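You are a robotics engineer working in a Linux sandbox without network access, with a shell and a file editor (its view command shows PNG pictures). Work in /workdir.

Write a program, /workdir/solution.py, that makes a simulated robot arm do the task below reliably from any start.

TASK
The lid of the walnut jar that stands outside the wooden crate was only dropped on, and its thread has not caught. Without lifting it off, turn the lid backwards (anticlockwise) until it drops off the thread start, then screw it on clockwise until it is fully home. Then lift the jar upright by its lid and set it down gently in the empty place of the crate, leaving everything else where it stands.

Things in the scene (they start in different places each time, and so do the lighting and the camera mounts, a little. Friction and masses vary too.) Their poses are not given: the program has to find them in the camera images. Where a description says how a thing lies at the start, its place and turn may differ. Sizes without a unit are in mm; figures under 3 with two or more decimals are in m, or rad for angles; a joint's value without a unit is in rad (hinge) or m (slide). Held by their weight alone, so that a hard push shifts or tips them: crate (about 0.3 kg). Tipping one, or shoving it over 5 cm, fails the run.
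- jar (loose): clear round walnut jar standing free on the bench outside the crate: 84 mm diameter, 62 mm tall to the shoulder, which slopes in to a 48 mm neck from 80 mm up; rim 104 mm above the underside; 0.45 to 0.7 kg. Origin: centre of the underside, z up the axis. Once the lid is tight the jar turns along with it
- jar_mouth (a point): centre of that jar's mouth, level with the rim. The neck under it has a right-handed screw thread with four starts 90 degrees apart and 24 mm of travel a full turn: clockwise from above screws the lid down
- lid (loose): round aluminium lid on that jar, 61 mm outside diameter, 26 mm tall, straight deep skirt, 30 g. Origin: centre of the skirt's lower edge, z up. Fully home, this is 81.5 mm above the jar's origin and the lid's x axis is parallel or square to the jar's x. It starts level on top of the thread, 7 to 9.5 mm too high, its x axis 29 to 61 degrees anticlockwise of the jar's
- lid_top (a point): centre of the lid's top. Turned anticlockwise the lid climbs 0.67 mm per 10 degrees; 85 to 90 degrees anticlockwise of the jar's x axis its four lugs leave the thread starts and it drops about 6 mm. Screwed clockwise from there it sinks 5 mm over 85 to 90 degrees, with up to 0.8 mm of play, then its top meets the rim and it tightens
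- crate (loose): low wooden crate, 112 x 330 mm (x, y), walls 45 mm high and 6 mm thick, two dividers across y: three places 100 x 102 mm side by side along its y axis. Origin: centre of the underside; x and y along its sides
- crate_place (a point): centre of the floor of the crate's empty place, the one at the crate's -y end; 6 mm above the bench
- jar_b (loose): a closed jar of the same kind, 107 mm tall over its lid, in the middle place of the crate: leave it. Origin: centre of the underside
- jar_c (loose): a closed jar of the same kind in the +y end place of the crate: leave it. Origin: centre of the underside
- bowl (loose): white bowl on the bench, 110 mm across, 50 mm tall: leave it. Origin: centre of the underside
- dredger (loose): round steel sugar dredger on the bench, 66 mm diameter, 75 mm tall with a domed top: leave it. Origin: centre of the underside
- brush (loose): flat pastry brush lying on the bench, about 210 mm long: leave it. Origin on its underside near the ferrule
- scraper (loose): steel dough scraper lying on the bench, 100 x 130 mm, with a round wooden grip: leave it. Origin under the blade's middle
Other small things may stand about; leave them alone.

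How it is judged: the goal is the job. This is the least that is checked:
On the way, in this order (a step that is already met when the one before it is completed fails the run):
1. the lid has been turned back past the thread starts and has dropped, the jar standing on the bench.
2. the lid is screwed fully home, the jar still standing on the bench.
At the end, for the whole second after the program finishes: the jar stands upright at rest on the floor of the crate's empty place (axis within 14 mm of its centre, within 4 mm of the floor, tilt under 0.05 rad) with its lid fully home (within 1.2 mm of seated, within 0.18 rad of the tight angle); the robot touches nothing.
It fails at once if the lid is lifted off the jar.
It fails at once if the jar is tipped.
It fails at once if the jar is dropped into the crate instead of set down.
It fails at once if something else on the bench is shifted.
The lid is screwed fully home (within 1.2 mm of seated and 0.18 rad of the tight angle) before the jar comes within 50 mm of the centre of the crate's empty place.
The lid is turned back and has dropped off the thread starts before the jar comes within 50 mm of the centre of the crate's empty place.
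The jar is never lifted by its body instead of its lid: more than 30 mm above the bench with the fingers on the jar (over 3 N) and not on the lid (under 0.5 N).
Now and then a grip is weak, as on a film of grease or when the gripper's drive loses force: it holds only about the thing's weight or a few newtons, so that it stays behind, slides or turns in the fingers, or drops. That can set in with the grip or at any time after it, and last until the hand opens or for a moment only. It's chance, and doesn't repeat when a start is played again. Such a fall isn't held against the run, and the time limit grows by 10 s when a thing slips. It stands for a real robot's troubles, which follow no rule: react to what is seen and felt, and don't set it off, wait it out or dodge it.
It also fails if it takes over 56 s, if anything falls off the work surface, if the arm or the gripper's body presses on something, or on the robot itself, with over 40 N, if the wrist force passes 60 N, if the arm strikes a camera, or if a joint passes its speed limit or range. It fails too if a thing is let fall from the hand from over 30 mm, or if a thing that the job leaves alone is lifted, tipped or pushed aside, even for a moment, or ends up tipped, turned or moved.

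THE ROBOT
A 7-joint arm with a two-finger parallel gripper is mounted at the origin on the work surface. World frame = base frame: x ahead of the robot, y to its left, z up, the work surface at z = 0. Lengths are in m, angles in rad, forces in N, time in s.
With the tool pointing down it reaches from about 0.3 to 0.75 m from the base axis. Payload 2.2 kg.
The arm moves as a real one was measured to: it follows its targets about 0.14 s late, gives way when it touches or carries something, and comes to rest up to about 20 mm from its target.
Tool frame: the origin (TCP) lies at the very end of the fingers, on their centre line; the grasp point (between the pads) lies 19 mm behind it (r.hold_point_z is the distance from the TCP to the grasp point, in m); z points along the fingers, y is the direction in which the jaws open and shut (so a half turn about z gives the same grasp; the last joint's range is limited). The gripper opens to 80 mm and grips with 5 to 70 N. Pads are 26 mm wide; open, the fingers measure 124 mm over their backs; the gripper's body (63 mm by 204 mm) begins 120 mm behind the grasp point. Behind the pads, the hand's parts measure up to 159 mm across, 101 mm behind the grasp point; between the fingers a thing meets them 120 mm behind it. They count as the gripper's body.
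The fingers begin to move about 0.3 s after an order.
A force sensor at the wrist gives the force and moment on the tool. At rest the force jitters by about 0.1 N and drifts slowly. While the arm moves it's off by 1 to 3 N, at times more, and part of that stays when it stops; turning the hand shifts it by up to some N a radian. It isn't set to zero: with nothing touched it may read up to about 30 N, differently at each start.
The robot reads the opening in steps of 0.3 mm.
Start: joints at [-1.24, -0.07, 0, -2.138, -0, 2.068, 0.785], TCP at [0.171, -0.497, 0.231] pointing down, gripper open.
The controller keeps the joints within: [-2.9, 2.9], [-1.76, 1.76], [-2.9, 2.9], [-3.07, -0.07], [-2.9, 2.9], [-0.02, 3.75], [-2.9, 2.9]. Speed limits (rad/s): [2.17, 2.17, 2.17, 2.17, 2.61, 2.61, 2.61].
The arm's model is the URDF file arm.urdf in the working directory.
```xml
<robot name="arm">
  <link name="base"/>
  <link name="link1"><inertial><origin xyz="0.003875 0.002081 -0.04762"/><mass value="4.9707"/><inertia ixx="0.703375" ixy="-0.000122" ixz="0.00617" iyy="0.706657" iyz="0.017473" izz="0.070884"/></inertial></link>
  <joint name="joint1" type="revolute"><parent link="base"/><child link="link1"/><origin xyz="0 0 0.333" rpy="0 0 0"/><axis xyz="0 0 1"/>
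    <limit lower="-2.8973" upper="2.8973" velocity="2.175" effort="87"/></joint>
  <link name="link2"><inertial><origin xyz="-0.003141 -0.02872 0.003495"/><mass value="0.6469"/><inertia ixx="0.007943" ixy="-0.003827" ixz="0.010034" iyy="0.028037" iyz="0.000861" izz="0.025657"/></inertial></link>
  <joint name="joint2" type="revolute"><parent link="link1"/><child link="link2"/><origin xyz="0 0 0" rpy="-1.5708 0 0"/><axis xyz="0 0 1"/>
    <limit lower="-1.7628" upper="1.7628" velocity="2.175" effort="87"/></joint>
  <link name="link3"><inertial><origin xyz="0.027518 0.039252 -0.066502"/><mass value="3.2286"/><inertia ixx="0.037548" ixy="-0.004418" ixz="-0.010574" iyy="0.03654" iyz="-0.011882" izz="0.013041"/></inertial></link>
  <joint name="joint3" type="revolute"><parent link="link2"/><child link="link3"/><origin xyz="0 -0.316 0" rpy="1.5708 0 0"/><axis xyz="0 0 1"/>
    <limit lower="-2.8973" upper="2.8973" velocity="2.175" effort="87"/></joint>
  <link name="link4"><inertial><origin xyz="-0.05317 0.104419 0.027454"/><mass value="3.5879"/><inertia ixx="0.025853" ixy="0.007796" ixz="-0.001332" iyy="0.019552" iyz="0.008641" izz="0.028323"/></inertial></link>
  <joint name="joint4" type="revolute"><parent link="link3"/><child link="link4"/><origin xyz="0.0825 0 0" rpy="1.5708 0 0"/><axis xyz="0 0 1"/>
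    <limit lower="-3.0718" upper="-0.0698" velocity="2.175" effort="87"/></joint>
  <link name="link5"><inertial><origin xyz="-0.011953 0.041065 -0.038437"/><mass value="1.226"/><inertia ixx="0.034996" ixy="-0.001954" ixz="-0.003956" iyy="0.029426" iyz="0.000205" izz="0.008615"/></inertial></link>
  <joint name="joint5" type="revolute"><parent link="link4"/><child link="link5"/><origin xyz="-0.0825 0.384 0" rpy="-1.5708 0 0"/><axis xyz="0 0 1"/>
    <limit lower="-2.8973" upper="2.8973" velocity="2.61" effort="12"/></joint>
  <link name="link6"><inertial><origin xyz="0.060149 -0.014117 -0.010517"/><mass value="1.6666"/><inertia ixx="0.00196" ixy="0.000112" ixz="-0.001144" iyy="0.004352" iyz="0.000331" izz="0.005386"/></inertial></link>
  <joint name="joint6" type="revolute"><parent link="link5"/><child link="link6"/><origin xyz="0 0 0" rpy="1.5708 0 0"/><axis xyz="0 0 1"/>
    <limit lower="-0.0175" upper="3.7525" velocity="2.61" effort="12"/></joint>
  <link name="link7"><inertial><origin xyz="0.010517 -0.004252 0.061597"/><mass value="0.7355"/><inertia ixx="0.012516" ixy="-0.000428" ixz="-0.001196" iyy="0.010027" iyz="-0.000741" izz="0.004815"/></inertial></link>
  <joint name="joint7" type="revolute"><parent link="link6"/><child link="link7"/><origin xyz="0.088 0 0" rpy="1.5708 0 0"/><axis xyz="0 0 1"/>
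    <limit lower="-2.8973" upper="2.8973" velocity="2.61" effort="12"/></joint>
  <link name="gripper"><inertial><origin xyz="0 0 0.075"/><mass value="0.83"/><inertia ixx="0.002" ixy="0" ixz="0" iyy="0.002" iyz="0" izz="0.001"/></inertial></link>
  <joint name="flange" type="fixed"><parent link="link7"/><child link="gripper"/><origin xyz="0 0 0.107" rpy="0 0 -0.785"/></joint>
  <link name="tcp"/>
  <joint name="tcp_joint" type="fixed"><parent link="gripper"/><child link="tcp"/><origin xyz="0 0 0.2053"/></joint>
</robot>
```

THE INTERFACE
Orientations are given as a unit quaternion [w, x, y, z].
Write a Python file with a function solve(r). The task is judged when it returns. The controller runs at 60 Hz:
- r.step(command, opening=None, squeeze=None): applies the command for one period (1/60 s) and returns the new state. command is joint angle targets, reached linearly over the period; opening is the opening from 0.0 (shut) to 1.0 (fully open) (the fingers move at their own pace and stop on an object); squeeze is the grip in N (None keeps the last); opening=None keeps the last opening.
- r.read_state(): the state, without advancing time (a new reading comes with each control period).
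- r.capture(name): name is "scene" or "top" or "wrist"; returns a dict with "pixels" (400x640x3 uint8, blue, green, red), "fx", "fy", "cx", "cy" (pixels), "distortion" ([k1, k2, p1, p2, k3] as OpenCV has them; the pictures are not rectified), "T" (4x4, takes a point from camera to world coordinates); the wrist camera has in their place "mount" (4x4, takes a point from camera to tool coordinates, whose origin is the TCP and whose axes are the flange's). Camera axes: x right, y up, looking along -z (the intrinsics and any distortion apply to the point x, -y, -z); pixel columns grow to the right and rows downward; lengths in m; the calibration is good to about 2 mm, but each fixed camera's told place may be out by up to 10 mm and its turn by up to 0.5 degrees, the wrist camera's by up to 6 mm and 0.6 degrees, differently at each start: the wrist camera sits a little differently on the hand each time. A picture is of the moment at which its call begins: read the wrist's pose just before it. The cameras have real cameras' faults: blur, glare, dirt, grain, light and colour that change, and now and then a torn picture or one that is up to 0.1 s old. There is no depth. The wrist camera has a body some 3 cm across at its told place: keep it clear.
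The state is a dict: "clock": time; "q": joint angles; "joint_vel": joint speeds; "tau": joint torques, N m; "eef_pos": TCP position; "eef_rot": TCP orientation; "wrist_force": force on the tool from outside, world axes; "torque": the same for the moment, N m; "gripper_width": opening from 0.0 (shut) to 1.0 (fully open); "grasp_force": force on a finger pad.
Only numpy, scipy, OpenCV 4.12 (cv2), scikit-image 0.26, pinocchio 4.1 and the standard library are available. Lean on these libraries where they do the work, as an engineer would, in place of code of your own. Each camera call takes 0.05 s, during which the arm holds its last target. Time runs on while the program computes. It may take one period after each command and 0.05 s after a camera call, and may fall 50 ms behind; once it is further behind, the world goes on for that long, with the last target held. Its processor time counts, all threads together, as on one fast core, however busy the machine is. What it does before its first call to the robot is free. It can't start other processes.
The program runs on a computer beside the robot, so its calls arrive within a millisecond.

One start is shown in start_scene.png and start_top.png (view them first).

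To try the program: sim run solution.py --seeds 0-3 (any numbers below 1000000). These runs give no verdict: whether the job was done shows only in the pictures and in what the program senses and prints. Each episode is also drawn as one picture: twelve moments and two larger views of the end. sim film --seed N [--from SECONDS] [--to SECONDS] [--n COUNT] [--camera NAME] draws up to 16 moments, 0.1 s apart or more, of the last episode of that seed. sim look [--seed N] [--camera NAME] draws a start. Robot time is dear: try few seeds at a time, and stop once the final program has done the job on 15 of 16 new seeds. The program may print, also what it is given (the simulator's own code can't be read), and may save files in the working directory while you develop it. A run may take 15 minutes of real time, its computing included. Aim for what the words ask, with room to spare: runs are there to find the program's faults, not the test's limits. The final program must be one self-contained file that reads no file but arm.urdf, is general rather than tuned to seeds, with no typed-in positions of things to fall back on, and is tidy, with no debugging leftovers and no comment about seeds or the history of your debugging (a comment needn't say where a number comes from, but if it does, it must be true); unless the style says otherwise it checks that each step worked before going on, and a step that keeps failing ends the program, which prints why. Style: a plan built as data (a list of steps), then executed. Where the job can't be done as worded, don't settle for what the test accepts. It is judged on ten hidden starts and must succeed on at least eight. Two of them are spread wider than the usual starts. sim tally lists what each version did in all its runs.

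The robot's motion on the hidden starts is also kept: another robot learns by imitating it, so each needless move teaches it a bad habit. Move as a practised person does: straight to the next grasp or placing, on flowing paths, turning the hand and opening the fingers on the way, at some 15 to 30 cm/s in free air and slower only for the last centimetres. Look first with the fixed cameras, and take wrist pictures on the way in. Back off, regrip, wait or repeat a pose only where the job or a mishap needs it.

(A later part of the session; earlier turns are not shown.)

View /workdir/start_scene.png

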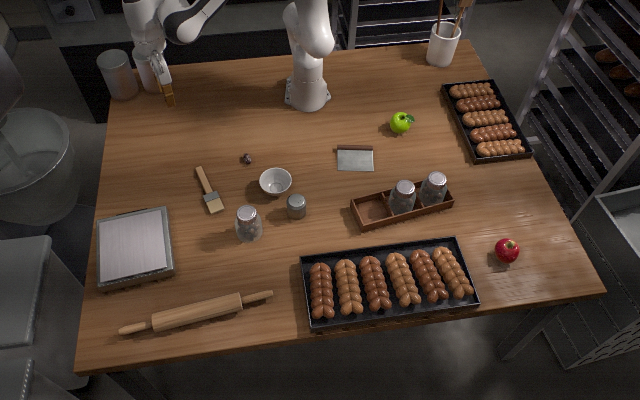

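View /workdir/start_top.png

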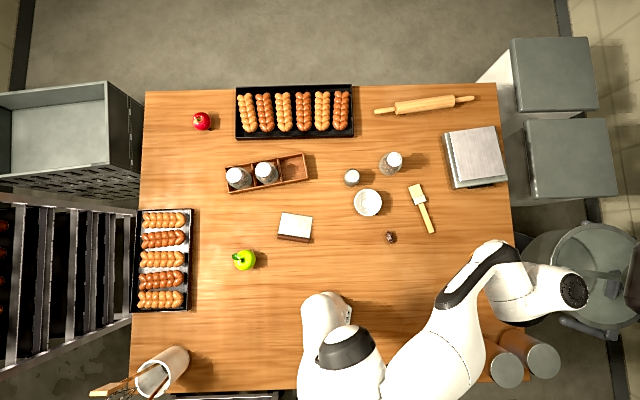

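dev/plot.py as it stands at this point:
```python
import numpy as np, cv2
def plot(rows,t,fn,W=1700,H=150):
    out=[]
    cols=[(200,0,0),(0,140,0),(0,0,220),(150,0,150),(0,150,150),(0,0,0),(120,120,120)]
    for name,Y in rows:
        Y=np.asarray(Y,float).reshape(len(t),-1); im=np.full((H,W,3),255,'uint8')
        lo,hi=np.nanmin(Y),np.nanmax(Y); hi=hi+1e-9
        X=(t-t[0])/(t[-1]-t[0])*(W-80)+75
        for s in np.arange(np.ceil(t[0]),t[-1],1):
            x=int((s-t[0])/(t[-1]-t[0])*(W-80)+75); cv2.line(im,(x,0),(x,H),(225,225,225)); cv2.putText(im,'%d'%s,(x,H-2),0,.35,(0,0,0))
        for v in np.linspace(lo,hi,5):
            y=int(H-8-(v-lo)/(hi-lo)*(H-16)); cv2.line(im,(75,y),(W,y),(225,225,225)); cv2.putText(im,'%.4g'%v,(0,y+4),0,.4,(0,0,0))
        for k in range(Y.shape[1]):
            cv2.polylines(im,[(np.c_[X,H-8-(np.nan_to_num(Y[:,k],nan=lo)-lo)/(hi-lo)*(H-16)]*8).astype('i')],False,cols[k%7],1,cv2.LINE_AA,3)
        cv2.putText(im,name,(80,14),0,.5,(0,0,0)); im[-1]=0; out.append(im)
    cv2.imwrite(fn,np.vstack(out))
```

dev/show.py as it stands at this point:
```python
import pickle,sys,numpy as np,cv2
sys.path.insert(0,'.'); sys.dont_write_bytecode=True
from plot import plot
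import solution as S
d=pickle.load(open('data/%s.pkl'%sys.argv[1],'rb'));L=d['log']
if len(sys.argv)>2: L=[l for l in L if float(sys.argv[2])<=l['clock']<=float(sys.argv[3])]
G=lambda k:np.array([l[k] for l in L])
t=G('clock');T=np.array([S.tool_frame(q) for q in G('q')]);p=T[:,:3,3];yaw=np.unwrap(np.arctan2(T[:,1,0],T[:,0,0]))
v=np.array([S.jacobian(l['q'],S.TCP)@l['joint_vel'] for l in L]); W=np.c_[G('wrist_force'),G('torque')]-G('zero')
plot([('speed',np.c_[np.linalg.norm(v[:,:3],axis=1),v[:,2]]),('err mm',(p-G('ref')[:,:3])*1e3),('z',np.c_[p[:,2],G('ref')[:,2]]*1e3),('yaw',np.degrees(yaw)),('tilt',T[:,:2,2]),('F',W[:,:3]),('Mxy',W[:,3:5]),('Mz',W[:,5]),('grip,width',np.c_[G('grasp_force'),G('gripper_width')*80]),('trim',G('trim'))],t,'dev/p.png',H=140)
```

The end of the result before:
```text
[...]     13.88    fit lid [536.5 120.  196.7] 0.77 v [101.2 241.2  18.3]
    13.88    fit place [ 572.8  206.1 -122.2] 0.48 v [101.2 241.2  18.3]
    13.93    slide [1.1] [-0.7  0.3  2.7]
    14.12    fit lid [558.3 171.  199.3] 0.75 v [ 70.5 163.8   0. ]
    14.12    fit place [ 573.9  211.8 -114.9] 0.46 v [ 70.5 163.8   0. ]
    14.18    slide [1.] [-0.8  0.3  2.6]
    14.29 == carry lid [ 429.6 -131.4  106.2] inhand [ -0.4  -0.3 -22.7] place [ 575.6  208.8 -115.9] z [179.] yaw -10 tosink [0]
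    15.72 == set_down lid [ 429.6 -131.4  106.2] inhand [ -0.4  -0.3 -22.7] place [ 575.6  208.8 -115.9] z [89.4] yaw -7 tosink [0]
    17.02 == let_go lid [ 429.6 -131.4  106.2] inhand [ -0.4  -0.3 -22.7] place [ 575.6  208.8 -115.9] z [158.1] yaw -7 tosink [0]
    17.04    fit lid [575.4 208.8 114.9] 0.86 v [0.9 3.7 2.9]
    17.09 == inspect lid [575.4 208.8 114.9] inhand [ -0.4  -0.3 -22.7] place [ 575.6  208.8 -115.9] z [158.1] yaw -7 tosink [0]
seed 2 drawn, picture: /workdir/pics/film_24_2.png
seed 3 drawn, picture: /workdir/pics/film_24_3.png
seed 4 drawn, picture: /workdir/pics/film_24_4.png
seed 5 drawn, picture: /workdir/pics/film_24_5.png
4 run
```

```bash
cd /workdir; python3 dev/show.py run_2816_12471 3 17; cp dev/p.png dev/w.png; python3 dev/show.py run_2770_12219 3.5 16
cat > dev/pics.py <<'E'
import pickle,cv2,numpy as np,sys
ims=[]
for a in sys.argv[1:]:
    n,t0,t1=a.split(':'); d=pickle.load(open('data/%s.pkl'%n,'rb'))
    for c,st,p in d['pics']:
        if float(t0)<=st['clock']<=float(t1):
            im=p['pixels'].astype('f'); im=(im/np.percentile(im,99)*255).clip(0,255).astype('uint8'); cv2.putText(im,'%.2f'%st['clock'],(5,20),0,.6,(0,255,0)); ims.append(im)
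while len(ims)%3: ims.append(ims[0]*0)
cv2.imwrite('dev/x.png',np.vstack([np.hstack(ims[i:i+3]) for i in range(0,len(ims),3)]))
E
python3 dev/pics.py run_3055_12540:7.7:13.5 run_2816_12471:13:14.5
```

View /workdir/dev/w.png

View /workdir/dev/p.png

View /workdir/dev/x.png

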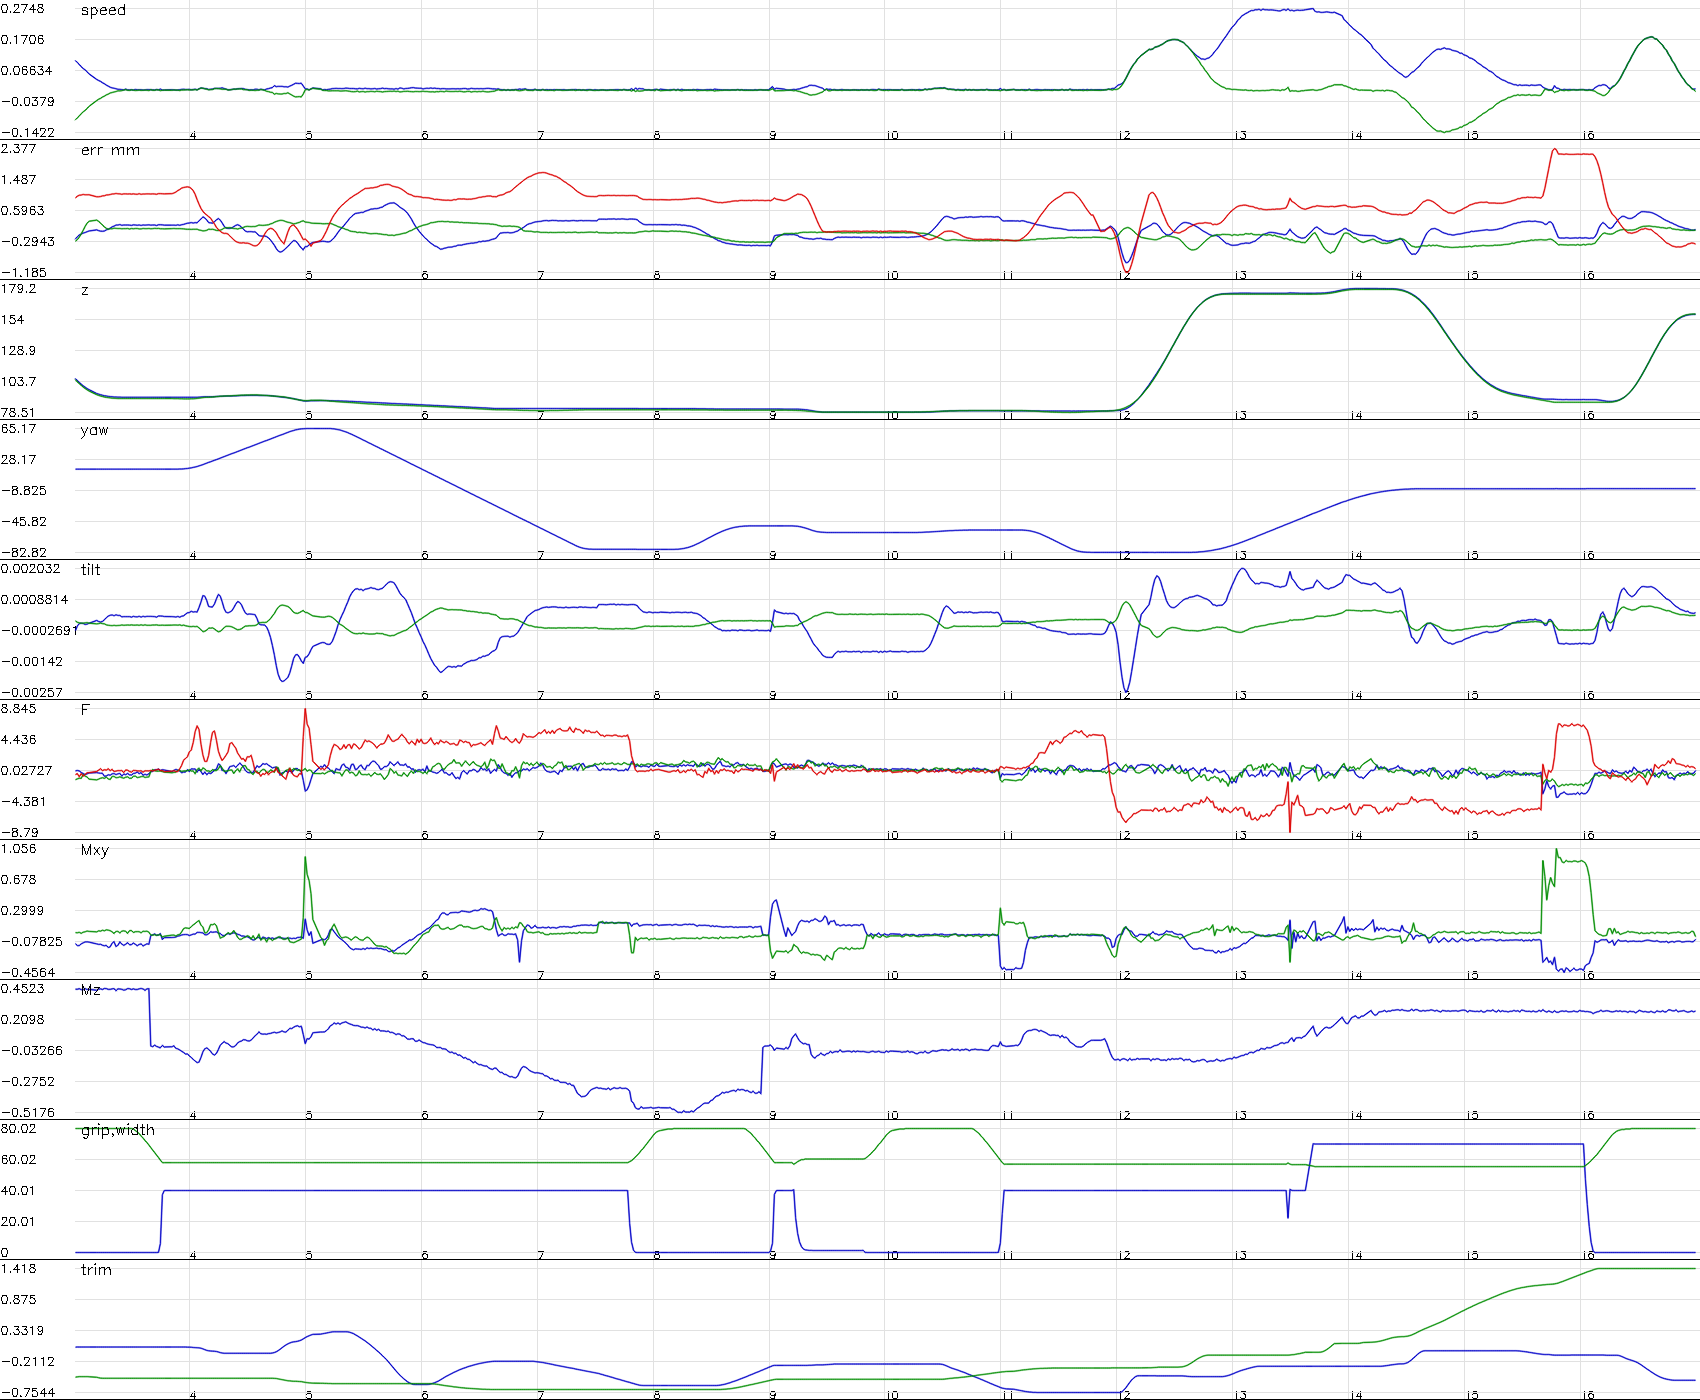

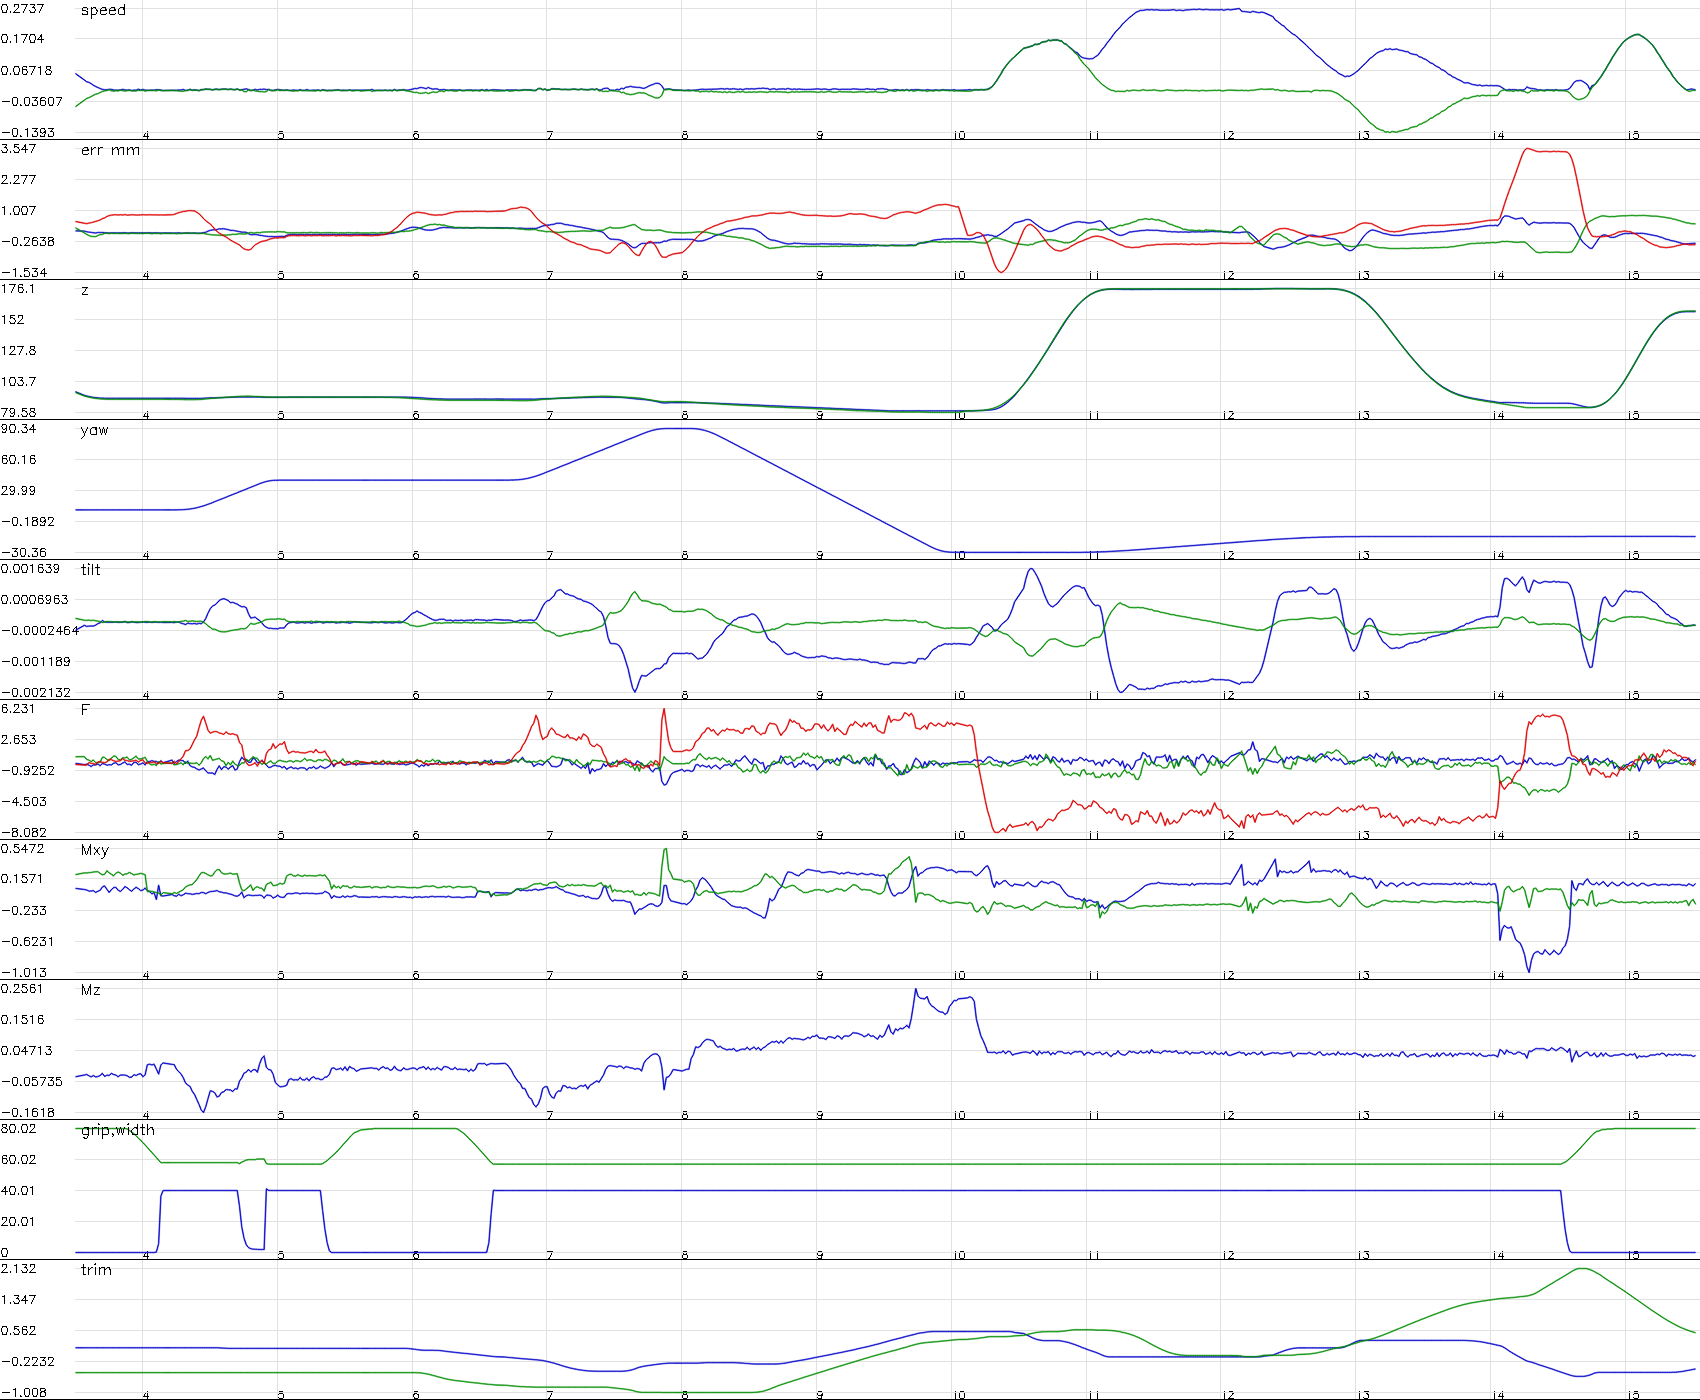

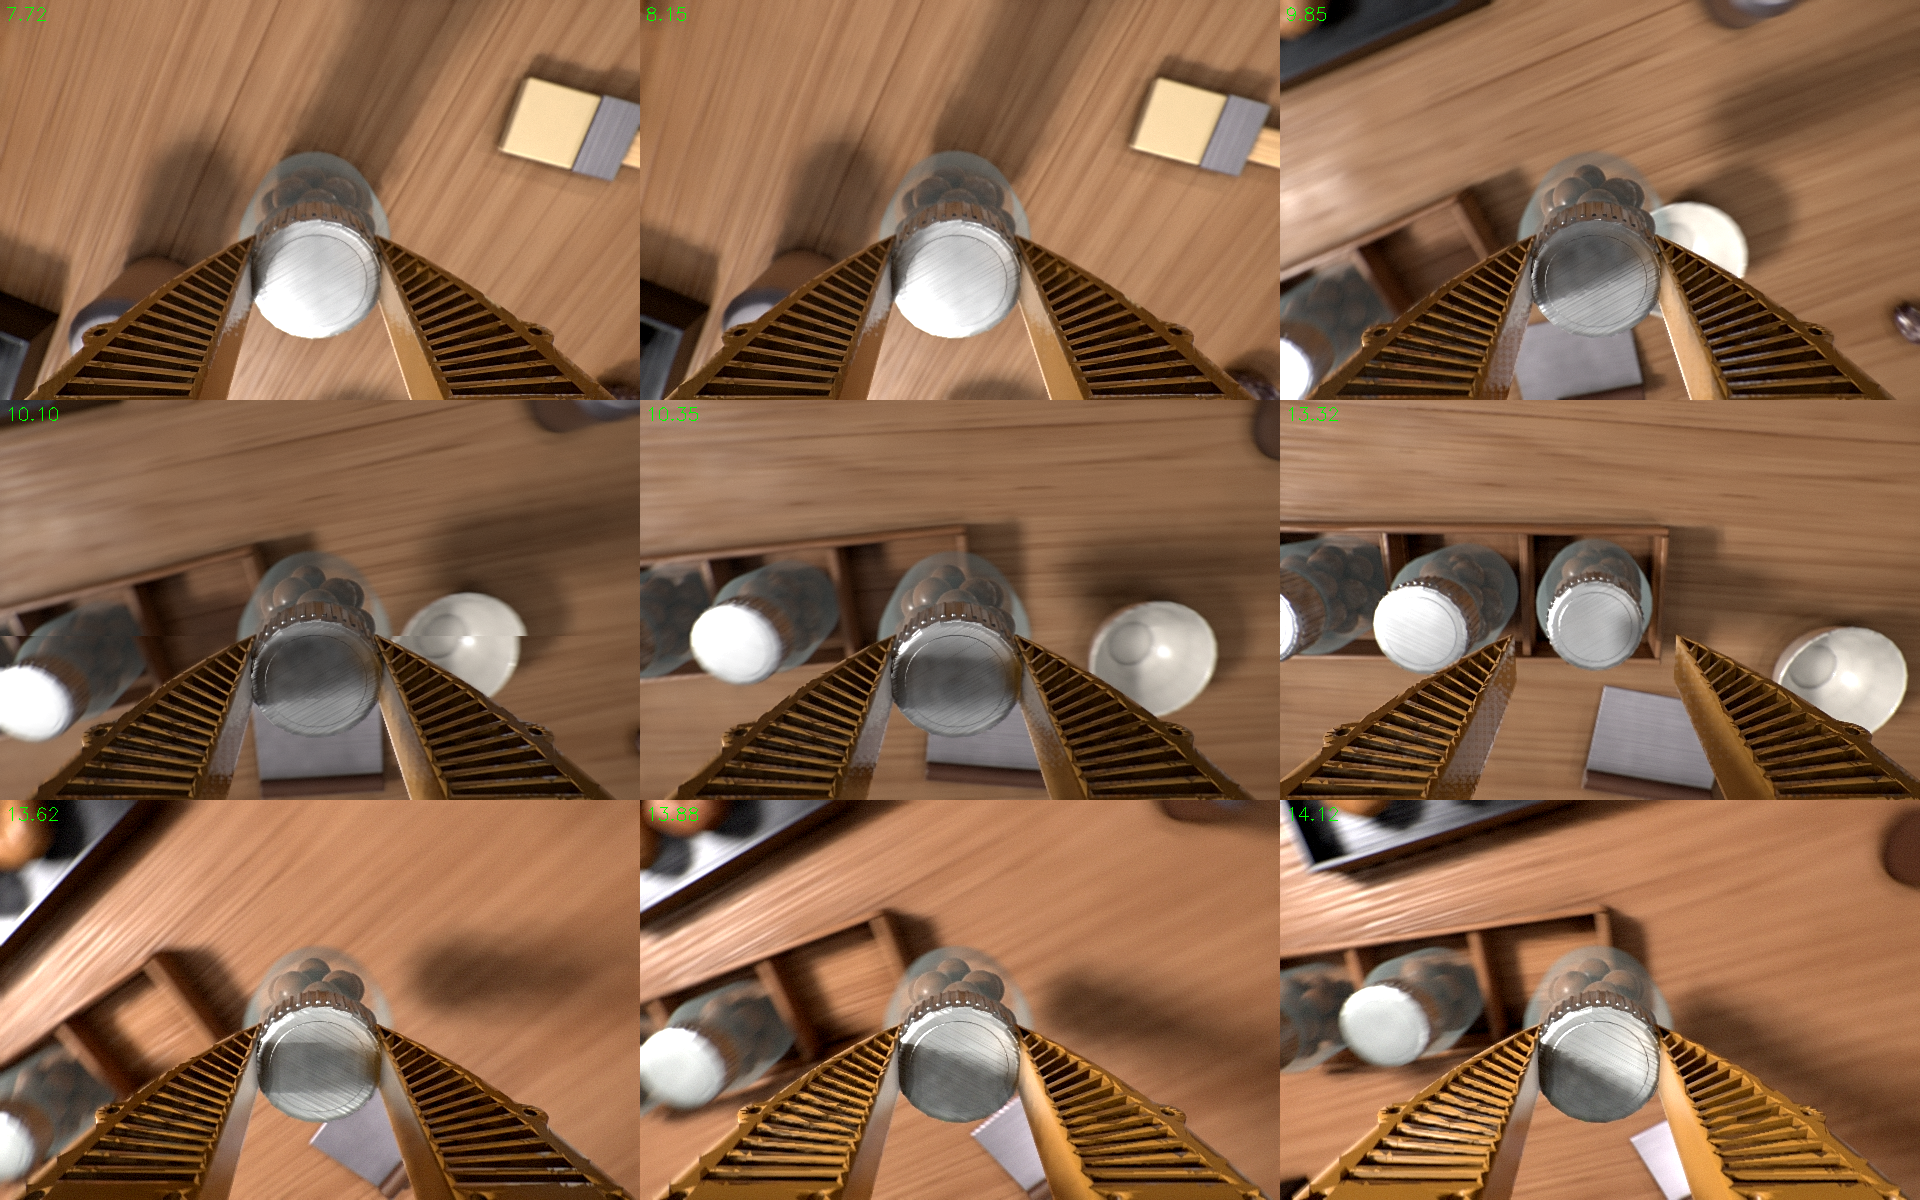

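```bash
cd /workdir; cat > dev/a10.py <<'E'
import pickle,glob,numpy as np,sys
from plot import plot
from scipy.signal import lfilter
rows=[];N=480
for f in sorted(glob.glob('data/run_*')):
    d=pickle.load(open(f,'rb'));L=d['log']; G=lambda k:np.array([l[k] for l in L])
    v=G('joint_vel')[:,6]; i=np.argmax((v>1)&(G('grasp_force')>10))-30; s=slice(i,i+N)
    tau=lfilter([.2],[1,-.8],G('tau')[:,6]); Mz=(G('torque')[:,2]-G('zero')[:,5])
    Y=np.c_[tau.clip(.2,.7),(Mz+.3).clip(.2,.7),(G('eef_pos')[:,2]*50-3.8).clip(.2,.7),v.clip(0,2)*.1+.2][s]; Y=np.vstack([Y,np.full((N-len(Y),4),.2)])
    rows.append((f,Y))
plot(rows,np.arange(N)/60,'dev/p.png',H=220)
E
python3 dev/a10.py
```

View /workdir/dev/p.png

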